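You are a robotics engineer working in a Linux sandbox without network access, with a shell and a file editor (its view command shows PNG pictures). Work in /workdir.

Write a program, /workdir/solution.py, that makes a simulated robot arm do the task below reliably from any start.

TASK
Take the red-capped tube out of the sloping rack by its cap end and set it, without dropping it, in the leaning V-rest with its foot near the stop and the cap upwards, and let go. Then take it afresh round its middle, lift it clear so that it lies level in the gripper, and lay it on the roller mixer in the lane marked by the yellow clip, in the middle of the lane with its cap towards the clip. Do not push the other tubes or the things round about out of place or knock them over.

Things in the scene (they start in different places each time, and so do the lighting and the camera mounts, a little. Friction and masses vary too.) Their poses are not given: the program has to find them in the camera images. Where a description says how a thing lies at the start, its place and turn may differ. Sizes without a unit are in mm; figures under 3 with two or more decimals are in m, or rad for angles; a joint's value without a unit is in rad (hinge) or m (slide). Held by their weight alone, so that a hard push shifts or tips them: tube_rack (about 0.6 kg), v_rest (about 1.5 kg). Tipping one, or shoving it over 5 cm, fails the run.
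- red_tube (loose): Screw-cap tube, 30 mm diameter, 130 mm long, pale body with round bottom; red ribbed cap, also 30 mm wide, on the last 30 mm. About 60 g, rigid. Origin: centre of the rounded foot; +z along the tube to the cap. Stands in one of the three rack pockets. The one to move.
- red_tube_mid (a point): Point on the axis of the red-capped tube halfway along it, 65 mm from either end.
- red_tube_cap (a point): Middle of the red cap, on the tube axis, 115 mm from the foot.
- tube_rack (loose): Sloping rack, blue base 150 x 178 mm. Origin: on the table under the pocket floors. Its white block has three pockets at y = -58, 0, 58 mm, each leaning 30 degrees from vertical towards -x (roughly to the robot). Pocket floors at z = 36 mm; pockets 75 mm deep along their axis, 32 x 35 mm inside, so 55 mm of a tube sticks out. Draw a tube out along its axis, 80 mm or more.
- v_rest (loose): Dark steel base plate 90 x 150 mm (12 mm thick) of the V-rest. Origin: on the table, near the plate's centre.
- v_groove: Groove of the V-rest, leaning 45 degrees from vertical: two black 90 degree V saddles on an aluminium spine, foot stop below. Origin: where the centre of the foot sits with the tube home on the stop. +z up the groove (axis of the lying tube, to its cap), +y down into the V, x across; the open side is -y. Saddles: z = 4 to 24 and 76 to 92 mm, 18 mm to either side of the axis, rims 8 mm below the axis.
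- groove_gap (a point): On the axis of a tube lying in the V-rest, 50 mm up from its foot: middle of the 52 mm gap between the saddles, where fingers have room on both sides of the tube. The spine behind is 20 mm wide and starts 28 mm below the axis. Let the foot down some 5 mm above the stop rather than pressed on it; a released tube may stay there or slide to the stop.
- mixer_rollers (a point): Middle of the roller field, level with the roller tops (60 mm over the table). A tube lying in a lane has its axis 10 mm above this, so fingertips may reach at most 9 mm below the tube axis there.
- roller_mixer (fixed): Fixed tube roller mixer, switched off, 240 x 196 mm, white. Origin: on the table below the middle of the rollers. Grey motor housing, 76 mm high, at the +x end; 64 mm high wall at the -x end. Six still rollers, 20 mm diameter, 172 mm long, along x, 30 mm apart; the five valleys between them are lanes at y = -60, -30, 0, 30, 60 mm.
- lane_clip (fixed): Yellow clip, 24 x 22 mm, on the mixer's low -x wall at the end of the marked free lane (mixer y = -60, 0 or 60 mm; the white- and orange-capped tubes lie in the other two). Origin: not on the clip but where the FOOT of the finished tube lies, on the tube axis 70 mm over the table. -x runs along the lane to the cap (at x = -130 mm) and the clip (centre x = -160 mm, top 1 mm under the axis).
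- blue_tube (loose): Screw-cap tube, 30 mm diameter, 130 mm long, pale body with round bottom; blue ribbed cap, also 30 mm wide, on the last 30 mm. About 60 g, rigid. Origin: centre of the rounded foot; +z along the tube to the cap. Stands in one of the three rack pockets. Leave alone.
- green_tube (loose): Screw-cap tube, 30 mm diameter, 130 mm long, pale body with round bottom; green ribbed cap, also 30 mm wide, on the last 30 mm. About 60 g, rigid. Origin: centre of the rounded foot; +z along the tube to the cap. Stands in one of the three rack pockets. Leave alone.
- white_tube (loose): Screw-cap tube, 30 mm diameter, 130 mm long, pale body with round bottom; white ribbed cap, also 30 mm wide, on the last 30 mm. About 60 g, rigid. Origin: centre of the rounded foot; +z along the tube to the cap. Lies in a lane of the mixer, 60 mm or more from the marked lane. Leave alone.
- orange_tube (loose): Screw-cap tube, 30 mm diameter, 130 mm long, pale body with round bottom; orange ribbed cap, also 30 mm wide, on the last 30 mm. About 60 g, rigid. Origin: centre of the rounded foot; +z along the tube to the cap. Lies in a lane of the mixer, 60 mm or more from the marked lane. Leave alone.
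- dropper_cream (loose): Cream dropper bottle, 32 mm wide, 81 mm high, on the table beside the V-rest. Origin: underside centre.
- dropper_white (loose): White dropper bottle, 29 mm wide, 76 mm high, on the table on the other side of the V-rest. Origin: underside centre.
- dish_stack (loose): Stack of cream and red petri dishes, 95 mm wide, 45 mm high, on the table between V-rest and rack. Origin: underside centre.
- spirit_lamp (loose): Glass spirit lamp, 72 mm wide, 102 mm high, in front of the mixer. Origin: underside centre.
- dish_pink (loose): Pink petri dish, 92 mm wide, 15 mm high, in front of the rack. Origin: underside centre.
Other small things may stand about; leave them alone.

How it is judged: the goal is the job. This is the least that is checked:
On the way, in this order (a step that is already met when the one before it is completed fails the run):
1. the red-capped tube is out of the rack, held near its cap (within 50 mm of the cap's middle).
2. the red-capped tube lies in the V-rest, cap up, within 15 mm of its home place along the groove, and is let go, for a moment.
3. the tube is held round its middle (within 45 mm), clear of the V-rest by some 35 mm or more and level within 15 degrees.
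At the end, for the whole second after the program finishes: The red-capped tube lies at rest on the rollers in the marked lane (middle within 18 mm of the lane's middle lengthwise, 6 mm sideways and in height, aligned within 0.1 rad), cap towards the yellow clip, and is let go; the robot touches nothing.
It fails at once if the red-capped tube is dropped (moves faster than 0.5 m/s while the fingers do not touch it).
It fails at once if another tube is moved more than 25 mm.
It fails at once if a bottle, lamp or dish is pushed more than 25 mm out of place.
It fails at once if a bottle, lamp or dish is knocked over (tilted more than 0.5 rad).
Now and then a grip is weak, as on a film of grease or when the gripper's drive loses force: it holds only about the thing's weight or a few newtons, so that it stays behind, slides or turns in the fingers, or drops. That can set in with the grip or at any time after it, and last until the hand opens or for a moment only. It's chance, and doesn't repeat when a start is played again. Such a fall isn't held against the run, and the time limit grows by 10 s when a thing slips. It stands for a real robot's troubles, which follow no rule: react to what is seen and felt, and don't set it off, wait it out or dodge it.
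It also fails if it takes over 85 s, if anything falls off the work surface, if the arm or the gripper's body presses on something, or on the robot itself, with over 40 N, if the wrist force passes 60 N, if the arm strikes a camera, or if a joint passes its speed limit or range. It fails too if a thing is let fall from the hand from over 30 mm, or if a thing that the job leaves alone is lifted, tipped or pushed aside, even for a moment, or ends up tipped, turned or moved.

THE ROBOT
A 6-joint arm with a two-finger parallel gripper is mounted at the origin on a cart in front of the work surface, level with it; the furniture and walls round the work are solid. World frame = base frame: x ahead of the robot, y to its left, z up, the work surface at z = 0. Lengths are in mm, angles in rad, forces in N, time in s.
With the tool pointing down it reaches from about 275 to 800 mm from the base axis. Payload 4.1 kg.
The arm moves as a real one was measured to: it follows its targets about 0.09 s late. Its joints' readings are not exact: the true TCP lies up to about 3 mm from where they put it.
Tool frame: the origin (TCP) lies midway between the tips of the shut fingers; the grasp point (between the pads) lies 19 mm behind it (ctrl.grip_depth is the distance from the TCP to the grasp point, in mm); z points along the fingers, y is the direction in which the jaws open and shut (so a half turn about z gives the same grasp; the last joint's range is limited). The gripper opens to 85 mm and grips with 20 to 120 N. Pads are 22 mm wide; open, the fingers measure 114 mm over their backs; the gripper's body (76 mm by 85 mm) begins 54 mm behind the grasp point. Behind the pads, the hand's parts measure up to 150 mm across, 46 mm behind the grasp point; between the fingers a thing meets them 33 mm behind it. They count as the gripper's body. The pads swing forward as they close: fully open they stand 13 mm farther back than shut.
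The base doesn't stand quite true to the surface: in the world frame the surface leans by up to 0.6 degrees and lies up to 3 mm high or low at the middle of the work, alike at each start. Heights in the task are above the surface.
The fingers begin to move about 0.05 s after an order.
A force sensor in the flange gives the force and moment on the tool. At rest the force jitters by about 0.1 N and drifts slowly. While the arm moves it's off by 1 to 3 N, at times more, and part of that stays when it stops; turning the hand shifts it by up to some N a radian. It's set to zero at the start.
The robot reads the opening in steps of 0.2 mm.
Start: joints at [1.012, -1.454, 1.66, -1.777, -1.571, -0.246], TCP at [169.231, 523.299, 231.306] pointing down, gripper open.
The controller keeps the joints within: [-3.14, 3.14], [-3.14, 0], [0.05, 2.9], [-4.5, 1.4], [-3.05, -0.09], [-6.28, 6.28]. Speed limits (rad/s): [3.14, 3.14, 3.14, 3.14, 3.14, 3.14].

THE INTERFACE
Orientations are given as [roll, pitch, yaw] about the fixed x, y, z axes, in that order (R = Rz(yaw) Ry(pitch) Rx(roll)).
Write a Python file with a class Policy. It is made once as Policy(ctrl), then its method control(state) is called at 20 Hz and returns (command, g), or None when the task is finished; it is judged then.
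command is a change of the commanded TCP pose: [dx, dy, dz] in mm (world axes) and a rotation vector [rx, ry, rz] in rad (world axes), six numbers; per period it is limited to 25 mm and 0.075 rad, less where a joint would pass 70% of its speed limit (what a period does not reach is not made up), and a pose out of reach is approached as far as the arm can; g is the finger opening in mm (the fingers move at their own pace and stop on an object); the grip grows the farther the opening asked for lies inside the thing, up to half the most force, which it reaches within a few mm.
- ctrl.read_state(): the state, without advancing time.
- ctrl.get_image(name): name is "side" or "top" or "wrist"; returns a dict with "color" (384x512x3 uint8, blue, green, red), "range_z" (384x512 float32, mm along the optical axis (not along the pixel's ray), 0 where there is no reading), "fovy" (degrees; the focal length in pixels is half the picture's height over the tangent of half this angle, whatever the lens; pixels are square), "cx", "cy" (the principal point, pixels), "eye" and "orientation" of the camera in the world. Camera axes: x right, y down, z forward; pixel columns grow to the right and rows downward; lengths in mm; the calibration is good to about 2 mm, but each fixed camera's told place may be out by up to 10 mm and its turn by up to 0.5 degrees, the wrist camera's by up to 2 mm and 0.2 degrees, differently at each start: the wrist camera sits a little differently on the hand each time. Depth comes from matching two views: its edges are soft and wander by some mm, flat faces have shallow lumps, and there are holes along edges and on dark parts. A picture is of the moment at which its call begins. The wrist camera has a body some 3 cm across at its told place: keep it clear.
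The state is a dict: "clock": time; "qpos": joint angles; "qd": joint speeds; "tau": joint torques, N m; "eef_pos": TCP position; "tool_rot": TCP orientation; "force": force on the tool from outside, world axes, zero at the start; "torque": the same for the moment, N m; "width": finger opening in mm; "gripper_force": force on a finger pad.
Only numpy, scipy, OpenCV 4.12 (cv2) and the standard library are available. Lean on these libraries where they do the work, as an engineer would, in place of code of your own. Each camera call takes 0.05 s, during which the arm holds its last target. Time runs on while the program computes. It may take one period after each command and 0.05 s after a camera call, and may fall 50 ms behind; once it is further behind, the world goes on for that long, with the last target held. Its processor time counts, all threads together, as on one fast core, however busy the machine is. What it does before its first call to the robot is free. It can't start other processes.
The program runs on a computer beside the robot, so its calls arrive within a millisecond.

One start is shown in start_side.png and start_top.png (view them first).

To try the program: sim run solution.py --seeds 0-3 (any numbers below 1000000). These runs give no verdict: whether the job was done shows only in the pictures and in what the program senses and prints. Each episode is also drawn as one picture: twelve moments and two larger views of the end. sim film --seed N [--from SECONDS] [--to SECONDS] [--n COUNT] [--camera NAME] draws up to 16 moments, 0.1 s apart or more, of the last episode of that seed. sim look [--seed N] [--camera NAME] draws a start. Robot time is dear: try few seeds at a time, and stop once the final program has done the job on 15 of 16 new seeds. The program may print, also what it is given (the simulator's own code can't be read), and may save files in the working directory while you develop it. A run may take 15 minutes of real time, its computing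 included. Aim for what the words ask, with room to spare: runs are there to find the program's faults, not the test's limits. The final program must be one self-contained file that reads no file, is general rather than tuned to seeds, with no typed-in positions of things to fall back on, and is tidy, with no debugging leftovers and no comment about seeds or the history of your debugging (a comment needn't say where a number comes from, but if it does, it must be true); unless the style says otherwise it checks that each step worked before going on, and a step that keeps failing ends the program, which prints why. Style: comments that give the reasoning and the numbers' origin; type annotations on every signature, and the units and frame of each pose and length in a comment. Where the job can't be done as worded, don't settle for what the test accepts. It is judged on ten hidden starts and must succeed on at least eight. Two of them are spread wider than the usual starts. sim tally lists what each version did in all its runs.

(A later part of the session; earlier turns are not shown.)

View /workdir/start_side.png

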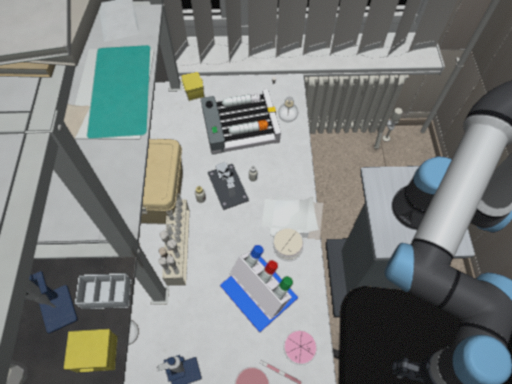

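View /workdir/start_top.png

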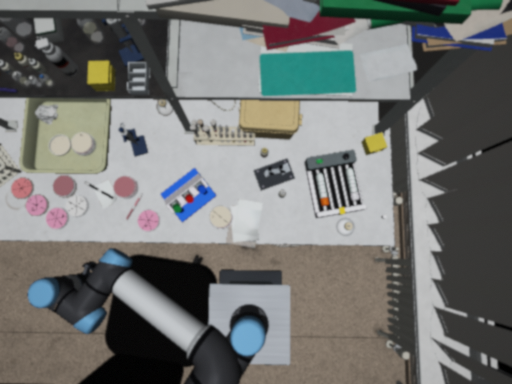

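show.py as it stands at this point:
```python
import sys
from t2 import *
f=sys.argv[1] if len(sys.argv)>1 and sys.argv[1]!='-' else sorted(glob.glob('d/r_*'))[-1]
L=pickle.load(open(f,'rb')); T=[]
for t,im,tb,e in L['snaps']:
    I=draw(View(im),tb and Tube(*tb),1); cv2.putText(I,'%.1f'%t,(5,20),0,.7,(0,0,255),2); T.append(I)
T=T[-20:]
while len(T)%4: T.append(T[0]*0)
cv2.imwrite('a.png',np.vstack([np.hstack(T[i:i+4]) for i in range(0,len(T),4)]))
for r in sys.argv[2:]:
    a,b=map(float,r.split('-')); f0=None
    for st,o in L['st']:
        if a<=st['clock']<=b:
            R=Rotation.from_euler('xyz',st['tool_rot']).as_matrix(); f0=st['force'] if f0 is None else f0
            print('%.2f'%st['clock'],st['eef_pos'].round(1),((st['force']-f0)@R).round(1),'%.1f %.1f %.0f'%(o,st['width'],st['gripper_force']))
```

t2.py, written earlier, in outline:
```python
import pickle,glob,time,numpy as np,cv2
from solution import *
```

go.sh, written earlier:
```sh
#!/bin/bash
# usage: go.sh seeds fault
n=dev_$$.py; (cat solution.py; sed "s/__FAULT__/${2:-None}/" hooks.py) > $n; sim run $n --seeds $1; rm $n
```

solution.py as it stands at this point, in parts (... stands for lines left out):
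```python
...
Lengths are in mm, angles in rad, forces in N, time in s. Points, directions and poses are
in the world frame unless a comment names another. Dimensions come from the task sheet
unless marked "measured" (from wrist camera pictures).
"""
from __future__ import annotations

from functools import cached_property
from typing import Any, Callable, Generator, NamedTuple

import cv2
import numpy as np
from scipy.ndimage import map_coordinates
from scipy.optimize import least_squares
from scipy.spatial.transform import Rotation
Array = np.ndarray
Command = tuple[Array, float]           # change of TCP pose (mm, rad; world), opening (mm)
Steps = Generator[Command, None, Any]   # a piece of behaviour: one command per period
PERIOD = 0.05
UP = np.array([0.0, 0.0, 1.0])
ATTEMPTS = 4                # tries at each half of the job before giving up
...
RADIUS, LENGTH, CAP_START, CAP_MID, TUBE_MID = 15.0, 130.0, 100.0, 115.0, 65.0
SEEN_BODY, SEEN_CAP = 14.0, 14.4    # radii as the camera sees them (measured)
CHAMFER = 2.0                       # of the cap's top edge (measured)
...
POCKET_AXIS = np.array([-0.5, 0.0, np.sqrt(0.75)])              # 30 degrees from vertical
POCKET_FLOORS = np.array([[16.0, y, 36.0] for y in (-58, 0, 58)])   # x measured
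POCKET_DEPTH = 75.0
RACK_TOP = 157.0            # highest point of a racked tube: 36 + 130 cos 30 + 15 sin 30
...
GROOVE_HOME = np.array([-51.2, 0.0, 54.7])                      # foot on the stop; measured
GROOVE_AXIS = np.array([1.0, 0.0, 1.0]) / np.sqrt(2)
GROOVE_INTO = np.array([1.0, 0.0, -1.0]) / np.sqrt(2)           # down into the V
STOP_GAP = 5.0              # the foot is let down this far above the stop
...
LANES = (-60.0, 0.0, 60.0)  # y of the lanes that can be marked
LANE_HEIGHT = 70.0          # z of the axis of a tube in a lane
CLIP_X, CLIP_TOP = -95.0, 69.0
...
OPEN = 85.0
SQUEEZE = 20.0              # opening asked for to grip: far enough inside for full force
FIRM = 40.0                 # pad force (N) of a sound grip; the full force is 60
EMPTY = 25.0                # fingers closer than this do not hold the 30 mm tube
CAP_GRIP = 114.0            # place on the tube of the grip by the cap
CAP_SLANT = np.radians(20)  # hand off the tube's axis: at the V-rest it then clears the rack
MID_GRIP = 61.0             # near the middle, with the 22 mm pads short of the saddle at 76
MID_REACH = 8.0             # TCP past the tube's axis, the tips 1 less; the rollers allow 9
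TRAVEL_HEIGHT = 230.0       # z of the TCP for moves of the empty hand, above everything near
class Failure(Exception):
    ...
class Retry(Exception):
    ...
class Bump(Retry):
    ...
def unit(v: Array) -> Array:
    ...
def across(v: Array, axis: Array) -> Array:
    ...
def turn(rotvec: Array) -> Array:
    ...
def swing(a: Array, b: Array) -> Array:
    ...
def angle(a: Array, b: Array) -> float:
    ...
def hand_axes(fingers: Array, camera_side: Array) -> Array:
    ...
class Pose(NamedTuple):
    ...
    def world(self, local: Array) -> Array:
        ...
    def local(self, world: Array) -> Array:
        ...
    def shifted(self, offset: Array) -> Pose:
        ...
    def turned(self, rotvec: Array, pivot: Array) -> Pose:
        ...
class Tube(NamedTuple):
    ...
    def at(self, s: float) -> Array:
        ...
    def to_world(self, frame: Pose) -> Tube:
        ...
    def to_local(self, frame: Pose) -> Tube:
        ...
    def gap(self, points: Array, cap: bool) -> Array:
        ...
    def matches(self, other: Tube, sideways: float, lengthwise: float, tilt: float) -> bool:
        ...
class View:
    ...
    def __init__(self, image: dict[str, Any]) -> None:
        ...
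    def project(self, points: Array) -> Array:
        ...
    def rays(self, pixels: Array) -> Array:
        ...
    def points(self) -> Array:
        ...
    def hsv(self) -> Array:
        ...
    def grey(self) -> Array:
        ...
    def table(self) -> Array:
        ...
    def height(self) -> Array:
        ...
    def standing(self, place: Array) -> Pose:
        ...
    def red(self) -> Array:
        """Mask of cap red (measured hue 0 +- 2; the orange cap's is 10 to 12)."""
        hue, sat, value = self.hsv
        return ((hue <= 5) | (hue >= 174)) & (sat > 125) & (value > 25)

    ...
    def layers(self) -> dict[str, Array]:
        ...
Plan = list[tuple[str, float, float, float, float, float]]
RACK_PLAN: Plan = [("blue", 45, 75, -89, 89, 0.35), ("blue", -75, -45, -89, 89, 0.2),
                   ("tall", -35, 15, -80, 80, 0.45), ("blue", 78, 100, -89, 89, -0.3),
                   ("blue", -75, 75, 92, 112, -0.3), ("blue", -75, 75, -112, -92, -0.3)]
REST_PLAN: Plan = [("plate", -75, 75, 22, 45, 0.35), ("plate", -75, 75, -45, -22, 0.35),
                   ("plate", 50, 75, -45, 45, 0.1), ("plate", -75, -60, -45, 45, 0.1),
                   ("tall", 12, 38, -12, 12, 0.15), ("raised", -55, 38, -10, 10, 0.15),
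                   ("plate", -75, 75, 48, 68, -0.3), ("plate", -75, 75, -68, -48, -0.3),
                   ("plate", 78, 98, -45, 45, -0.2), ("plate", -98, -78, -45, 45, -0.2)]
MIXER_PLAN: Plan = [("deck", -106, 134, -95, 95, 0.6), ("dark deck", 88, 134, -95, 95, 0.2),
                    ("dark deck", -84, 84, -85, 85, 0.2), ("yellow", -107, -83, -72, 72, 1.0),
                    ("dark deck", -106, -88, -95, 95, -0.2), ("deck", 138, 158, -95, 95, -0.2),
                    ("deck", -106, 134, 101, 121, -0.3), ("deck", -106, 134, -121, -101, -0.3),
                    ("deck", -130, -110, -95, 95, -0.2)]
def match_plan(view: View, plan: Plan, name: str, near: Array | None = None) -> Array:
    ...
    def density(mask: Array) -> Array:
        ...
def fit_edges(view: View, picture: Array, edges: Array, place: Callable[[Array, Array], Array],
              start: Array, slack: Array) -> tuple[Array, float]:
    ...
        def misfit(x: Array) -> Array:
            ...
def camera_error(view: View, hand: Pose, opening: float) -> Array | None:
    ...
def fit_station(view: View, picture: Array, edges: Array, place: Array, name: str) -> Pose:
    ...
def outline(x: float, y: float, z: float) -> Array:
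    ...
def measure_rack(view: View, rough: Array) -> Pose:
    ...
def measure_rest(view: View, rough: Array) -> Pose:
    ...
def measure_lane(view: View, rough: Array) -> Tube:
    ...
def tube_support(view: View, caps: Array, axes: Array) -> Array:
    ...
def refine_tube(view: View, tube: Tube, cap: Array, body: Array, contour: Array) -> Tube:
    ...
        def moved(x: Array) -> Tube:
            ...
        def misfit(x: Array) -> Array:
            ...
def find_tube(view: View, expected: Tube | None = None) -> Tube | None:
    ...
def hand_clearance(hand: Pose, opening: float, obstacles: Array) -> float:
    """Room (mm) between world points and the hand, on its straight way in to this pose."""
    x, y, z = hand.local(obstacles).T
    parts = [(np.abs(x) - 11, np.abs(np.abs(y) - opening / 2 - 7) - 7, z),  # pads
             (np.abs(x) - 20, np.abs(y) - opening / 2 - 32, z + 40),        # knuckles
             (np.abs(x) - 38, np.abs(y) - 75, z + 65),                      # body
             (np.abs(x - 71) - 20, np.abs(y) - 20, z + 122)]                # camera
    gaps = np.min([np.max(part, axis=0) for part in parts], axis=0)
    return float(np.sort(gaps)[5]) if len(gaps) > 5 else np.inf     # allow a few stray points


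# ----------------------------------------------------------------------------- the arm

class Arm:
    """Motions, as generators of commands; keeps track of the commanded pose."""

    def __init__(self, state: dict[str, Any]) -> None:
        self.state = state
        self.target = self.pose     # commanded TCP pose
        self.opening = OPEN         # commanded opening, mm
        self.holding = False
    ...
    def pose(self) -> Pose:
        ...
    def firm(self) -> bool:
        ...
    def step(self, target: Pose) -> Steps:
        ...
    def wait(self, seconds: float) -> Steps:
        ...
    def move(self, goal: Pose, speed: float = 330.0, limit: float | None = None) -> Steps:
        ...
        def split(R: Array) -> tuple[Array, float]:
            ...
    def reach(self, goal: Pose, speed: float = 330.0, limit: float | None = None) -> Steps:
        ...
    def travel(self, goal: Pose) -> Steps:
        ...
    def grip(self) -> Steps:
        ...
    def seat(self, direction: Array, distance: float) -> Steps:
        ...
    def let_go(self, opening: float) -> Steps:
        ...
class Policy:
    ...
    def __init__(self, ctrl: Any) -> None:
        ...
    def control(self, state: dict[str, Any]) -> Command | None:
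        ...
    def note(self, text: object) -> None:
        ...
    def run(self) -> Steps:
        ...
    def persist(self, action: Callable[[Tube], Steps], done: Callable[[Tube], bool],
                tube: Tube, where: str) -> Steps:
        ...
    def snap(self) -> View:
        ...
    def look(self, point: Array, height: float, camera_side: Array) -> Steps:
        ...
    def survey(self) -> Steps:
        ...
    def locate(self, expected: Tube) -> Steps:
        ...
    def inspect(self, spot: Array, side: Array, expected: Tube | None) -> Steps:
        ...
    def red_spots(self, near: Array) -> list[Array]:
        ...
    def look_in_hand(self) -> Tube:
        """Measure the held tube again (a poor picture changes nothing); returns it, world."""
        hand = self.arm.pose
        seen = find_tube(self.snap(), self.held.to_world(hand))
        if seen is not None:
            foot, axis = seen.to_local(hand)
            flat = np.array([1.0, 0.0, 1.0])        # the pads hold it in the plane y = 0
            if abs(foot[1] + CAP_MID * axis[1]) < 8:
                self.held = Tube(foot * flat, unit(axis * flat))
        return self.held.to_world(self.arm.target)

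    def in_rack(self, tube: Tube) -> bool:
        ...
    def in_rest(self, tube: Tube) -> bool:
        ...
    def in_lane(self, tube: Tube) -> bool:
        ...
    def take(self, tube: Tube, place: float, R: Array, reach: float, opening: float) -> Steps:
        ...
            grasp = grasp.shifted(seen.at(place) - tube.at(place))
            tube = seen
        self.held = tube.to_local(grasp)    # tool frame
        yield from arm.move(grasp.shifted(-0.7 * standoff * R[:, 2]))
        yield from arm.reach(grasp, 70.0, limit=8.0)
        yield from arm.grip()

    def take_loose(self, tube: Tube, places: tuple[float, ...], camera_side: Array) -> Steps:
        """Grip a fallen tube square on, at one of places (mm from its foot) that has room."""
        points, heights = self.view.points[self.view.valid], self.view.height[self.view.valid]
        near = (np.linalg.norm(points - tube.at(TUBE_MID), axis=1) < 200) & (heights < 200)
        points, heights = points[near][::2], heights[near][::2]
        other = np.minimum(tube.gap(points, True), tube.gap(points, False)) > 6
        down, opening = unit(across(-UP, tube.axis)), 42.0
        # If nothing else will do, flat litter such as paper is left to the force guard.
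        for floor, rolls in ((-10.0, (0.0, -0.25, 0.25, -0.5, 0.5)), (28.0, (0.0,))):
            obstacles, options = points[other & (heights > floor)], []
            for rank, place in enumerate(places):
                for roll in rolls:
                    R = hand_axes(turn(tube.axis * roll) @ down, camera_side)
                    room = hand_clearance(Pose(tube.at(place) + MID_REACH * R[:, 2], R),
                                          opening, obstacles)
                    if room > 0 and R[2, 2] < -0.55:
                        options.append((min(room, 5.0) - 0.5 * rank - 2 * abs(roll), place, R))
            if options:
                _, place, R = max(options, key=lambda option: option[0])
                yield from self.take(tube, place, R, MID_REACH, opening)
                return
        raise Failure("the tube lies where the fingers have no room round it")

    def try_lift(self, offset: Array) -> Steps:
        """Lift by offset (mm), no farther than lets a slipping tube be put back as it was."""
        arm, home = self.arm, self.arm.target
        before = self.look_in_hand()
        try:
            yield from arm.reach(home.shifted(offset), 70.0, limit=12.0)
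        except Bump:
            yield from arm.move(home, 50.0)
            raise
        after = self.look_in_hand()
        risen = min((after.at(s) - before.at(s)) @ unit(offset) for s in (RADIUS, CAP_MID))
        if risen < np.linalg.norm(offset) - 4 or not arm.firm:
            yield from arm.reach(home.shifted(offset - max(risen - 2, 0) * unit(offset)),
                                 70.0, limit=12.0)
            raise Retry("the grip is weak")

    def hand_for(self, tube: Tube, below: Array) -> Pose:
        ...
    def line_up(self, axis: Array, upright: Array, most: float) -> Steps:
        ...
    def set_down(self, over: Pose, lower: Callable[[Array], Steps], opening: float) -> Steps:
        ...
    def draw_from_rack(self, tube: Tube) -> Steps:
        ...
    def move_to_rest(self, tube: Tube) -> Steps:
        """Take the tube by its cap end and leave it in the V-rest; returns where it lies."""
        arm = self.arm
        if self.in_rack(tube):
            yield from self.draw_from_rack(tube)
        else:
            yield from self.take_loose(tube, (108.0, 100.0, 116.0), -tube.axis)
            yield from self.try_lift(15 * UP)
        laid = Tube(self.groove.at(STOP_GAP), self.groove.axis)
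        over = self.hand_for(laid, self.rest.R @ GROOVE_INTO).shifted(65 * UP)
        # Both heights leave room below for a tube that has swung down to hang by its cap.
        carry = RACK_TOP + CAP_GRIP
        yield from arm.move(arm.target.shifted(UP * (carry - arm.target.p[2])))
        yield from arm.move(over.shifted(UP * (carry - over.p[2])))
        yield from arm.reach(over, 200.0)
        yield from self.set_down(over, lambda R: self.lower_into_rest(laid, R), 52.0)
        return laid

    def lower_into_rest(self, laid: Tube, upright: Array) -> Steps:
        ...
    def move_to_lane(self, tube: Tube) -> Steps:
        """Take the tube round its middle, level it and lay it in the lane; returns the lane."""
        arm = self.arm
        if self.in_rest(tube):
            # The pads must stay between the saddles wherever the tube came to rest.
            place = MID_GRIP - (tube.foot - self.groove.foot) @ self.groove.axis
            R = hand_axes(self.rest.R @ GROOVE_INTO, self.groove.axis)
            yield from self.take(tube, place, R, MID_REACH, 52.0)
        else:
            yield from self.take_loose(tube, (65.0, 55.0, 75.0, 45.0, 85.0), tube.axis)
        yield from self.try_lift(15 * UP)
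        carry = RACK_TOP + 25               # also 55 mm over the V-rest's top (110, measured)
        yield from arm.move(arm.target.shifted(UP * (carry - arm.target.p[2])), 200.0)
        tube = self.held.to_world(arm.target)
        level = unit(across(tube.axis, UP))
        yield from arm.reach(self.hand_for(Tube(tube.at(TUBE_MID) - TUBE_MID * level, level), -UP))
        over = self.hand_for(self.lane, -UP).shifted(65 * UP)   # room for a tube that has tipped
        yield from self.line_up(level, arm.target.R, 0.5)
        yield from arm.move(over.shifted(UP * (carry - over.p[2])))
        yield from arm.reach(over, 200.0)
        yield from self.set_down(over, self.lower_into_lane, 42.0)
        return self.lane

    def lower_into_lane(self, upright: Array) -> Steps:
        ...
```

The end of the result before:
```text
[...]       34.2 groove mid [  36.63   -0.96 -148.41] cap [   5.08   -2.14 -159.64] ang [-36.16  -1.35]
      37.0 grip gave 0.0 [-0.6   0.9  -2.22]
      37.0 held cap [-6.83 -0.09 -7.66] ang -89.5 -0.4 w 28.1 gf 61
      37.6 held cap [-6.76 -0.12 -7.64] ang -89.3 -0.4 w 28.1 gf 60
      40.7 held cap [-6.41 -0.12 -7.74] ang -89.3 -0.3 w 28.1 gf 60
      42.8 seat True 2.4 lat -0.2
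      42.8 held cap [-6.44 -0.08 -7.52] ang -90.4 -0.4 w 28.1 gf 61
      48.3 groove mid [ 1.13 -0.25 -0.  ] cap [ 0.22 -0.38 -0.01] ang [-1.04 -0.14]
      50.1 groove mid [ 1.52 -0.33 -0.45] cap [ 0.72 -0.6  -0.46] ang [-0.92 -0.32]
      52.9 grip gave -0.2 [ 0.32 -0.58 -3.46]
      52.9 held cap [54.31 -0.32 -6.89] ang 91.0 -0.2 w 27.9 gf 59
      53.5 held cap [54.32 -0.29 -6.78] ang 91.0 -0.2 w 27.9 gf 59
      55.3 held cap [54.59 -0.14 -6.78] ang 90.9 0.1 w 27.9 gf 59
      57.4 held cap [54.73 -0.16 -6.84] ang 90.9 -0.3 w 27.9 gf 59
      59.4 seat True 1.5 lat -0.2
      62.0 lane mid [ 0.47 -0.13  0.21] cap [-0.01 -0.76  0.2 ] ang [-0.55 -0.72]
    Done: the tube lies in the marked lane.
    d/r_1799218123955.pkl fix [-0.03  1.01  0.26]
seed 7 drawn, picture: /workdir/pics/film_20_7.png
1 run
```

```bash
cd /workdir; python3 show.py d/r_1799218123955.pkl; mv a.png b.png; python3 show.py d/r_1799218123946.pkl; sim film --seed 8 --from 15.8 --to 17.4 --n 12
```

View /workdir/a.png

View /workdir/b.png

```text
picture: /workdir/pics/part_0_8.png
```

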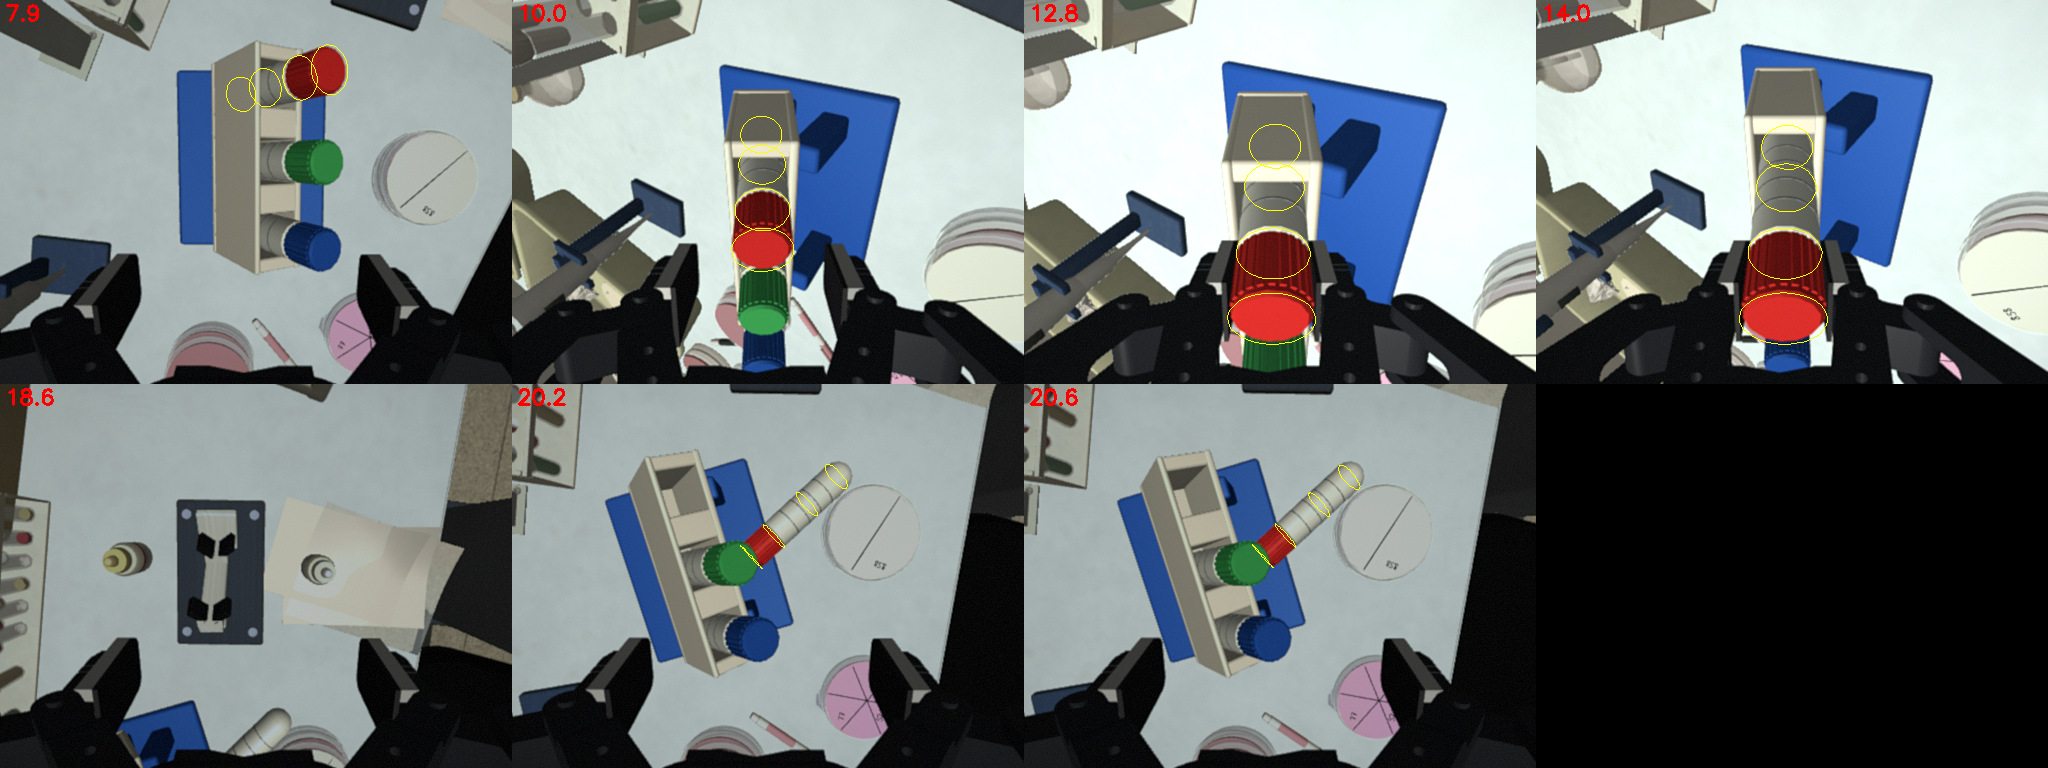

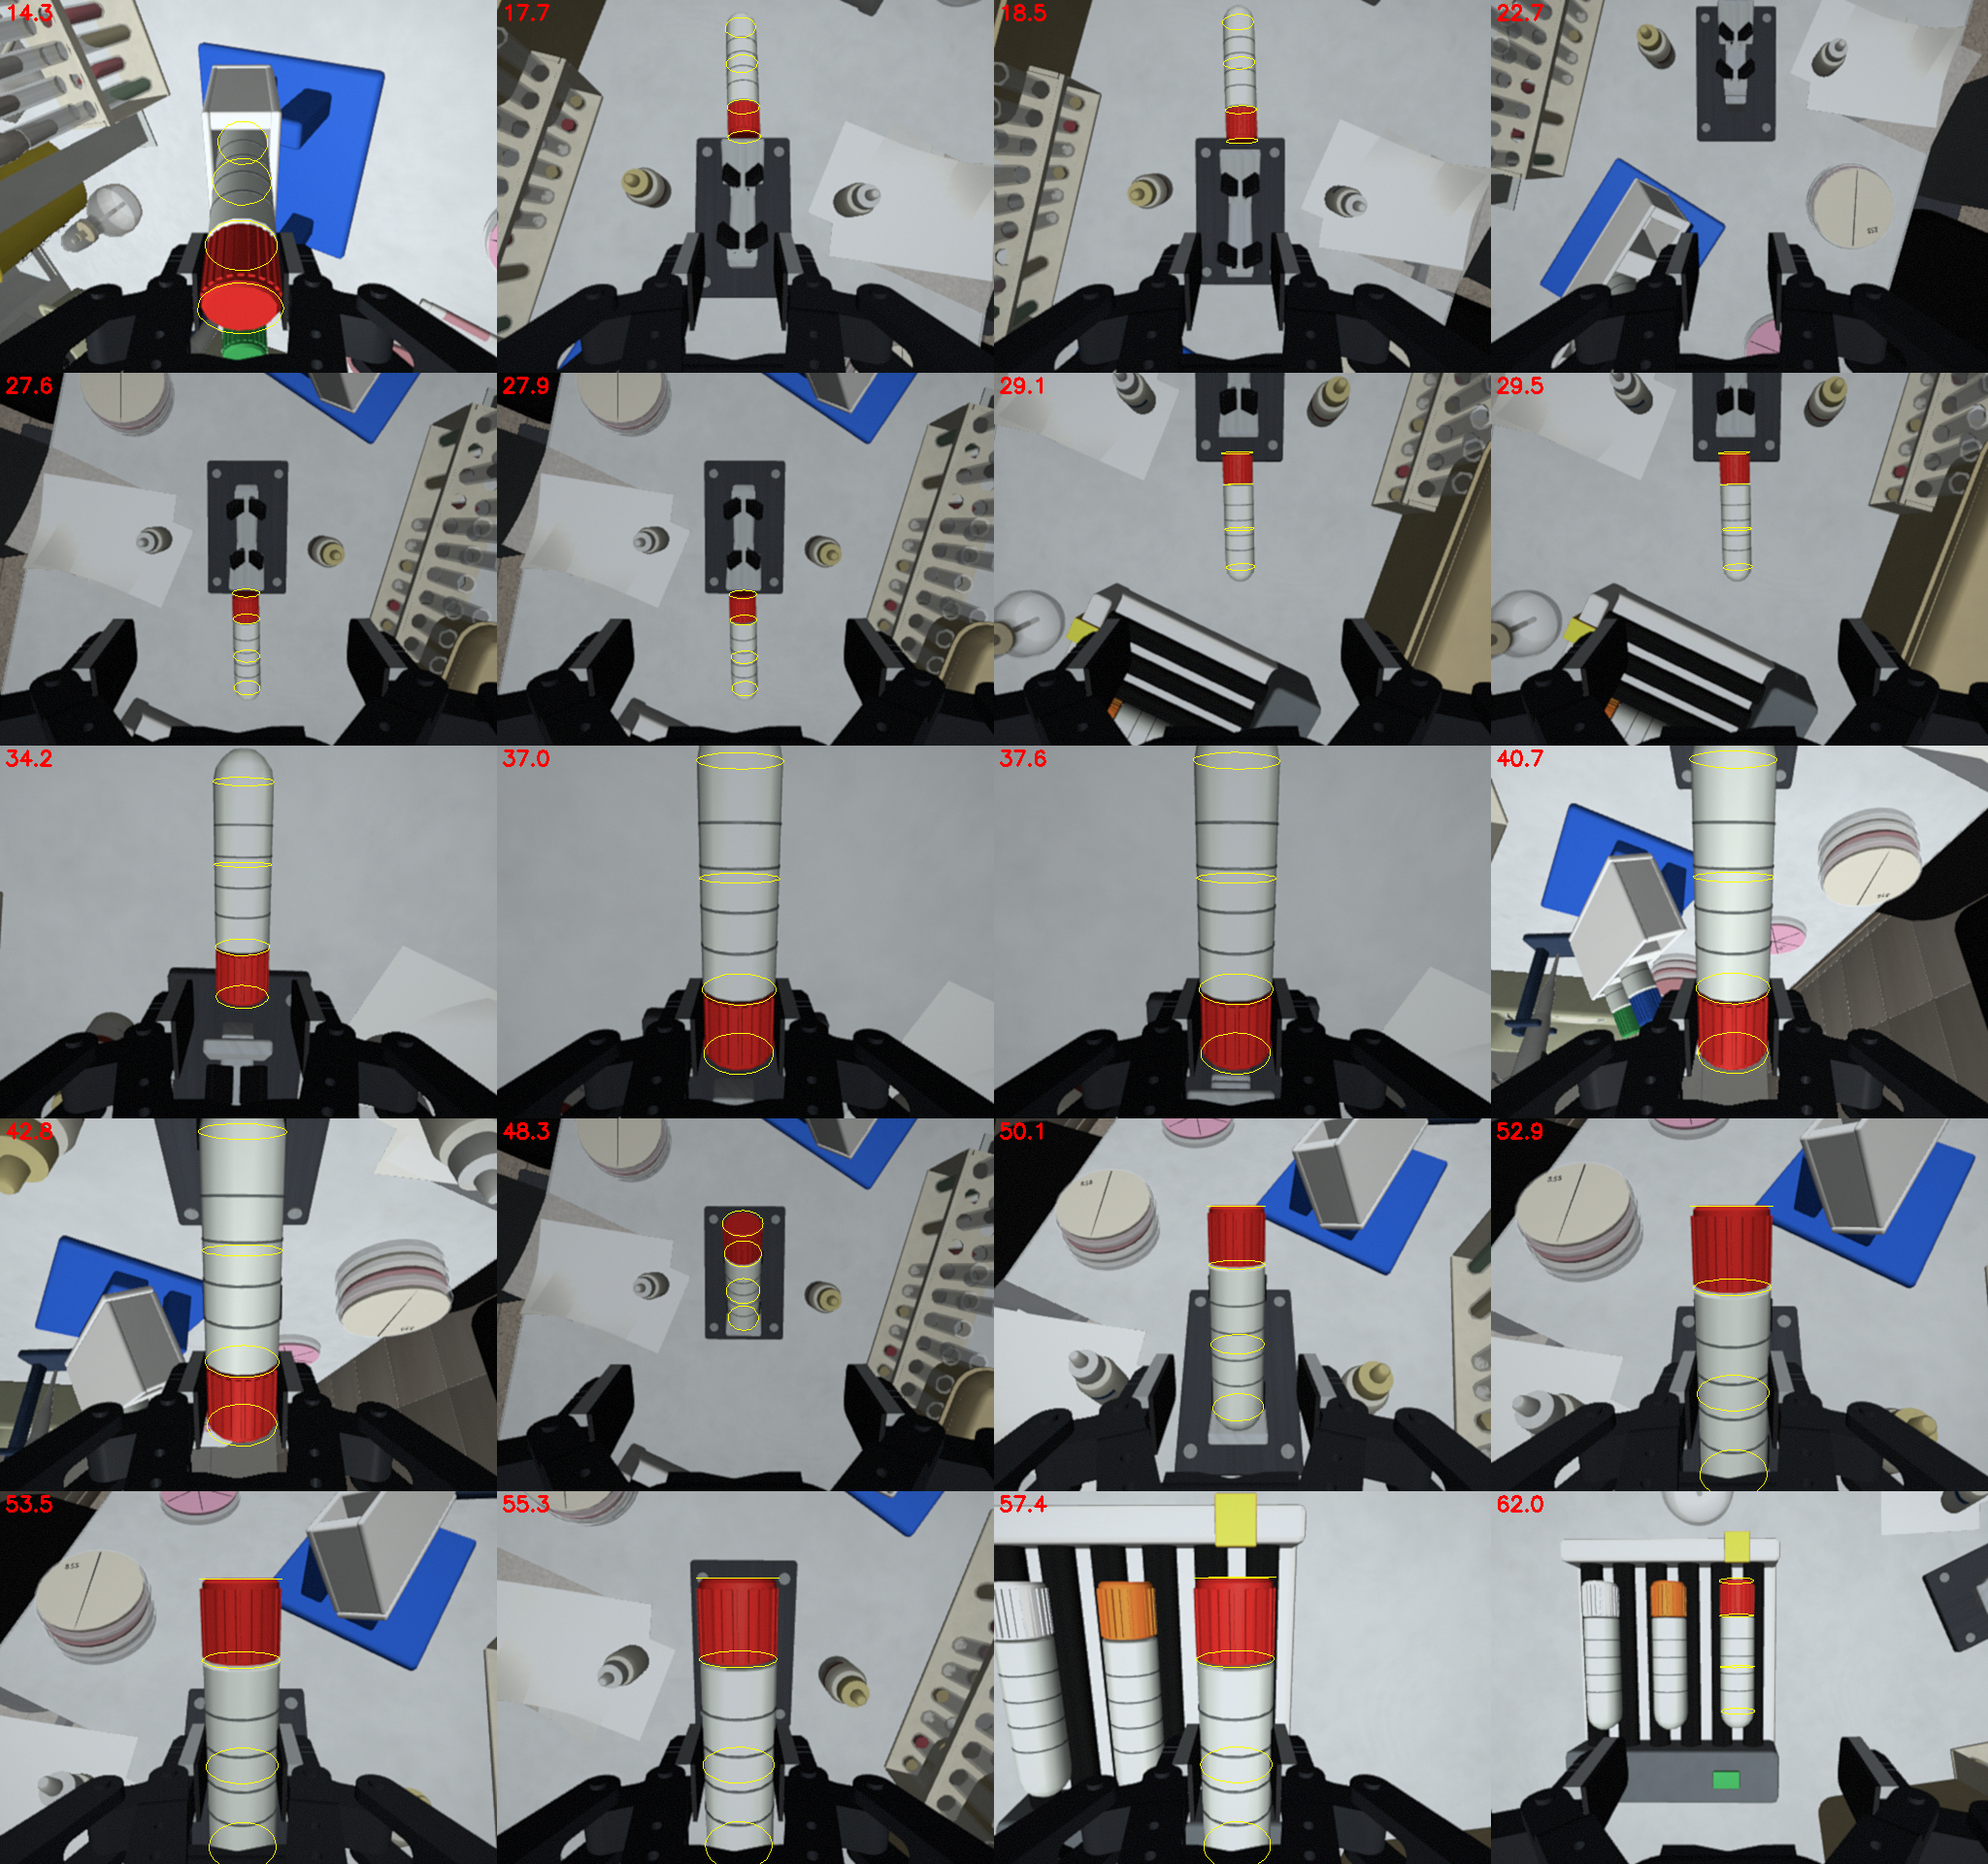

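```bash
cd /workdir; python3 - <<'E'
s=open('solution.py').read()
s=s.replace('''            foot, axis = seen.to_local(hand)
            flat = np.array([1.0, 0.0, 1.0])        # the pads hold it in the plane y = 0
            if abs(foot[1] + CAP_MID * axis[1]) < 8:
                self.held = Tube(foot * flat, unit(axis * flat))
''','''            seen = seen.to_local(hand)
            if np.linalg.norm(seen.at(CAP_MID)) > LENGTH:
                raise Retry("the tube is no longer in the hand")
            # The pads hold it in the plane y = 0. The cap is the best measured part.
            flat = np.array([1.0, 0.0, 1.0])
            axis = unit(seen.axis * flat)
            if abs(seen.at(CAP_MID)[1]) < 8:
                self.held = Tube(seen.at(CAP_MID) * flat - CAP_MID * axis, axis)
''')
s=s.replace('''             (np.abs(x) - 38, np.abs(y) - 75, z + 65),                      # body
''','''             (np.abs(x) - 20, np.abs(y) - 75, z + 60),                      # links
             (np.abs(x) - 38, np.abs(y) - 43, z + 70),                      # body
''')
s=s.replace("(sat > 125) & (value > 25)","(sat > 135) & (value > 25)").replace('''"""Mask of cap red (measured hue 0 +- 2; the orange cap's is 10 to 12)."""''','''"""Mask of cap red.

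        Measured: hue 0 +- 2 (orange cap 10 to 12), saturation over 140 (red dishes under 120).
        """''')
a=s.index('    def take_loose(self'); b=s.index('    def try_lift')
s=s[:a]+'''    def take_loose(self, tube: Tube, places: tuple[float, ...]) -> Steps:
        """Grip a fallen tube square on, at the first of places (mm from its foot) with room."""
        place, R, opening = plan_loose_grasp(self.view, tube, places)
        yield from self.take(tube, place, R, MID_REACH, opening)

'''+s[b:]
s=s.replace('''

# ----------------------------------------------------------------------------- the arm
''','''

def plan_loose_grasp(view: View, tube: Tube,
                     places: tuple[float, ...]) -> tuple[float, Array, float]:
    """Place on a fallen tube (mm), tool orientation and opening (mm) that leave the hand room."""
    points, heights = view.points[view.valid][::3], view.height[view.valid][::3]
    other = ((np.linalg.norm(points - tube.at(TUBE_MID), axis=1) < 200) & (heights < 200)
             & (np.minimum(tube.gap(points, True), tube.gap(points, False)) > 6))
    down = unit(across(-UP, tube.axis))
    # If nothing else will do, flat litter such as paper is left to the force guard.
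    for floor, rolls in ((-10.0, (0.0, -0.2, 0.2, -0.45, 0.45)), (28.0, (0.0,))):
        obstacles, options = points[other & (heights > floor)], []
        for (rank, place), roll, flip, opening in product(enumerate(places), rolls,
                                                          (False, True), (44.0, 37.0)):
            # The camera is best on the side from which it sees both the cap and the body.
            side = tube.axis if (place < CAP_START) != flip else -tube.axis
            R = hand_axes(turn(tube.axis * roll) @ down, side)
            room = hand_clearance(Pose(tube.at(place) + MID_REACH * R[:, 2], R), opening, obstacles)
            if room > 0 and R[2, 2] < -0.55:    # leaning no more than about 55 degrees
                merit = min(room, 4.0) - 0.5 * rank - 2 * abs(roll) - 2 * flip + opening / 7
                options.append((merit, place, R, opening))
        if options:
            return max(options, key=lambda option: option[0])[1:]
    raise Failure("the tube lies where the fingers have no room round it")


# ----------------------------------------------------------------------------- the arm
''').replace("from typing import","from itertools import product\nfrom typing import")
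s=s.replace('''            yield from self.take_loose(tube, (108.0, 100.0, 116.0), -tube.axis)
''','''            # As near the cap as there is room; the last places fit between the saddles.
            yield from self.take_loose(tube, (108.0, 100.0, 116.0, 90.0, 80.0, 68.0, 55.0, 42.0))
''').replace("(65.0, 55.0, 75.0, 45.0, 85.0), tube.axis)","(65.0, 55.0, 75.0, 45.0, 85.0, 35.0, 95.0))")
open('solution.py','w').write(s)
E
cat > t5.py <<'E'
from t2 import *
for f,T in(('d/r_1799218123946.pkl',20.5),('d/r_1799218123955.pkl',29.4)):
    L=pickle.load(open(f,'rb')); t,im,tb,e=[x for x in L['snaps'] if x[0]>T][0]
    t=time.process_time(); print(plan_loose_grasp(View(im),Tube(*tb),(108.0, 100.0, 116.0, 90.0, 80.0, 68.0, 55.0, 42.0)),time.process_time()-t)
E
OMP_NUM_THREADS=1 python3 t5.py
cat >> hooks.py <<'E'
if FAULT=='turned':
    FAULT=None; CAP_SLANT=np.radians(-22); _d=Policy.draw_from_rack
    def draw(s,t):
        yield from _d(s,t); a=np.array([-np.sin(.35),0,-np.cos(.35)]); s.held=Tube(np.array([0,0,-18.7])-114*a,a)
    Policy.draw_from_rack=draw
if FAULT=='turned2':
    FAULT=None; _t=Policy.take
    def take(s,t,place,R,reach,o):
        if reach>10: yield from _t(s,t,place,R,reach,o); return
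        yield from _t(s,t,place,R@turn(np.array([0,.45,0])),reach-2,o)
    Policy.take=take; _h=Policy.hand_for
    def hf(s,t,b):
        k=s.held
        if b[2]<-.99: s.held=Tube(np.array([-61.,0,-7]),np.array([1.,0,0]))
        r=_h(s,t,b); s.held=k; return r
    Policy.hand_for=hf
E
./go.sh 9 "'turned'" > o1 & ./go.sh 8 "(1,3.1,33,0.4)" >o2 & ./go.sh 10 "(2,3.0,33,0.4)" >o3 & wait; cat o1 o2 o3
```

```text
(90.0, array([[-0.64, -0.76,  0.07],
       [-0.76,  0.65,  0.09],
       [-0.11,  0.  , -0.99]]), 44.0) 0.14936488200000003
(108.0, array([[ 0.3 , -0.95, -0.03],
       [-0.95, -0.3 ,  0.1 ],
       [-0.1 ,  0.  , -0.99]]), 44.0) 0.17560956299999997
seed 9: ran (32.16 s, 1.41 s of it while the program computed)
  peaks (forces smoothed over 0.04 s; joint_speed as a share of its limit): {'wrist_N': 55.87, 'joint_speed': 0.46}
  printed:
      8.0 pocket mid [ 0.38 -0.71 -0.66] cap [-0.95 -0.41 -0.68] ang [-1.52  0.35]
      9.9 pocket mid [-0.75  1.39 -0.54] cap [-1.45  0.74 -0.54] ang [-0.8  -0.75]
      14.1 grip gave 0.1 [ 1.06  0.52 -1.58]
      14.1 held cap [  0.81   0.14 -19.03] ang 23.0 -0.6 w 28.7 gf 59
      15.4 held cap [  0.86   0.1  -19.  ] ang 22.5 -0.4 w 28.7 gf 59
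      19.5 held cap [  2.1    0.01 -20.78] ang 28.3 -0.2 w 28.7 gf 63
      20.0 held cap [  1.82   0.17 -20.94] ang 29.4 -0.7 w 28.7 gf 63
      22.6 seat True 3.0 lat 0.0
      22.6 held cap [  2.32  -0.52 -21.72] ang 134.6 53.9 w 28.7 gf 61
      30.3 groove mid [-37.7   -0.04 -22.26] cap [ 10.51  -0.76 -59.02] ang [55.24 -0.83]
      30.6 groove mid [-37.55  -0.12 -22.05] cap [ 10.66  -0.9  -58.8 ] ang [55.24 -0.89]
    30.6 s: the tube is not in the V-rest yet
    Stopped: the tube lies where the fingers have no room round it
    d/r_1799218251339.pkl fix [-0.   -0.3   0.08]
seed 9 drawn, picture: /workdir/pics/film_21_9.png
1 run
seed 8: ran (54.01 s, 1.16 s of it while the program computed)
  peaks (forces smoothed over 0.04 s; joint_speed as a share of its limit): {'wrist_N': 5.75, 'joint_speed': 0.56}
  printed:
      7.9 pocket mid [ 0.66 -0.61  0.06] cap [-0.61  0.21  0.04] ang [-1.45  0.93]
      10.0 pocket mid [ 0.1  -1.03  0.59] cap [-0.87 -0.4   0.58] ang [-1.11  0.72]
      12.8 grip gave -0.1 [-0.25  0.49 -2.88]
      12.8 held cap [ -0.24  -0.01 -19.68] ang -21.6 -0.1 w 28.7 gf 59
      14.1 held cap [ -0.18   0.   -19.71] ang -20.7 -0.1 w 28.7 gf 59
      fault over 16.4
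    16.5 s: the tube slipped out of the fingers
      18.7 groove mid [-137.95  -12.79   17.5 ] cap [-148.72  -60.61  -22.66] ang [-12.35 -54.8 ]
      19.1 groove mid [-137.99  -12.67   17.32] cap [-148.64  -60.51  -22.8 ] ang [-12.21 -54.82]
      20.3 groove mid [-137.62   -8.31   16.69] cap [-148.67  -55.91  -22.72] ang [-12.66 -54.55]
      20.7 groove mid [-138.43  -11.29   17.43] cap [-148.88  -59.25  -23.04] ang [-11.97 -54.96]
      21.0 groove mid [-138.35  -11.33   17.5 ] cap [-149.52  -58.99  -22.3 ] ang [-12.8  -54.61]
    21.0 s: the tube is not in the V-rest yet
      23.9 groove mid [-137.62   -8.02   16.69] cap [-148.48  -55.83  -23.45] ang [-12.44 -54.78]
      26.7 grip gave 0.0 [-1.25  0.25 -5.04]
      26.7 held cap [-6.95  0.06 -7.73] ang -90.0 0.4 w 28.1 gf 59
      27.3 held cap [-6.93  0.05 -7.72] ang -90.0 0.4 w 28.1 gf 59
      31.1 held cap [-7.1   0.07 -7.72] ang -89.9 0.4 w 28.1 gf 59
      33.2 seat True 2.4 lat -0.0
      33.2 held cap [-7.09  0.04 -7.61] ang -90.7 0.2 w 28.1 gf 60
      38.8 groove mid [0.85 0.31 0.23] cap [0.19 0.23 0.23] ang [-0.75 -0.09]
      40.5 groove mid [ 1.28  0.08 -0.4 ] cap [ 0.53  0.11 -0.41] ang [-0.86  0.03]
      43.3 grip gave -0.3 [-0.3   0.57 -4.18]
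      43.3 held cap [54.43 -0.04 -6.91] ang 90.9 0.0 w 27.9 gf 59
      43.9 held cap [54.48 -0.05 -6.84] ang 90.8 0.0 w 27.9 gf 59
      45.7 held cap [54.62  0.08 -6.9 ] ang 90.8 0.0 w 27.9 gf 59
      47.9 held cap [54.71  0.09 -7.  ] ang 90.7 0.0 w 27.9 gf 59
      50.0 seat True 2.1 lat 0.0
      52.7 lane mid [0.47 0.57 0.36] cap [0.25 0.72 0.36] ang [-0.24  0.18]
    Done: the tube lies in the marked lane.
    d/r_1799218251191.pkl fix [0.38 1.21 0.1 ]
seed 8 drawn, picture: /workdir/pics/film_22_8.png
1 run
seed 10: ran (53.58 s, 1.18 s of it while the program computed)
  peaks (forces smoothed over 0.04 s; joint_speed as a share of its limit): {'wrist_N': 7.61, 'joint_speed': 0.64}
  printed:
      8.4 pocket mid [-0.62  0.16 -0.35] cap [-0.52 -0.18 -0.35] ang [ 0.12 -0.39]
      10.5 pocket mid [-0.83 -2.03  0.09] cap [-0.82 -0.25  0.05] ang [0.01 2.03]
      13.3 grip gave 0.0 [-0.09  0.49 -2.6 ]
      13.3 held cap [ -0.42   0.09 -19.28] ang -22.4 -0.7 w 28.7 gf 59
      14.6 held cap [  0.88  -0.03 -16.85] ang -20.8 0.2 w 28.6 gf 60
      18.3 held cap [  0.94  -0.03 -16.73] ang -20.5 0.2 w 28.6 gf 60
      20.5 seat True 2.7 lat 0.4
      20.5 held cap [  0.96   0.   -16.69] ang -21.0 0.1 w 28.6 gf 60
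      26.0 groove mid [ 0.64 -0.83  0.06] cap [ 0.29 -0.82  0.06] ang [-0.4   0.01]
      27.8 groove mid [ 1.35 -0.31 -0.79] cap [ 0.58 -0.73 -0.8 ] ang [-0.88 -0.48]
      30.6 grip gave -0.3 [ 0.94 -1.64 -5.19]
      30.6 held cap [54.2  -0.2  -6.66] ang 91.0 -0.1 w 27.9 gf 59
      31.2 held cap [53.97 -0.16 -6.78] ang 90.8 -0.2 w 27.9 gf 59
      33.0 held cap [54.39 -0.12 -6.65] ang 90.9 -0.3 w 27.9 gf 59
      fault over 34.0
    34.2 s: the tube slipped out of the fingers
      36.3 tube None
      37.8 lane mid [-53.65 110.02 126.04] cap [-54.21  99.56 124.93] ang [ -0.64 -11.99]
      38.2 lane mid [-53.69 109.97 126.08] cap [-54.2   99.5  124.97] ang [ -0.59 -12.  ]
    38.2 s: the tube is not in the lane yet
      40.4 lane mid [-53.7  110.13 126.58] cap [-54.36  99.24 125.38] ang [ -0.76 -12.48]
      43.2 grip gave 0.2 [ 1.52  0.5  -6.67]
      43.2 held cap [30.44 -0.15 -7.27] ang 90.7 -0.6 w 27.9 gf 59
      43.8 held cap [30.42 -0.14 -7.43] ang 90.3 -0.4 w 27.9 gf 59
      45.4 held cap [30.4  -0.15 -7.34] ang 90.5 -0.5 w 27.9 gf 59
      47.3 held cap [30.84  0.05 -7.34] ang 90.5 -0.3 w 27.9 gf 59
      49.4 seat True 2.4 lat 0.0
      52.2 lane mid [ 0.28 -0.06  0.95] cap [-0.02 -0.61  0.95] ang [-0.35 -0.63]
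    Done: the tube lies in the marked lane.
    d/r_1799218251405.pkl fix [ 1.07  1.75 -1.13]
seed 10 drawn, picture: /workdir/pics/film_23_10.png
1 run
```

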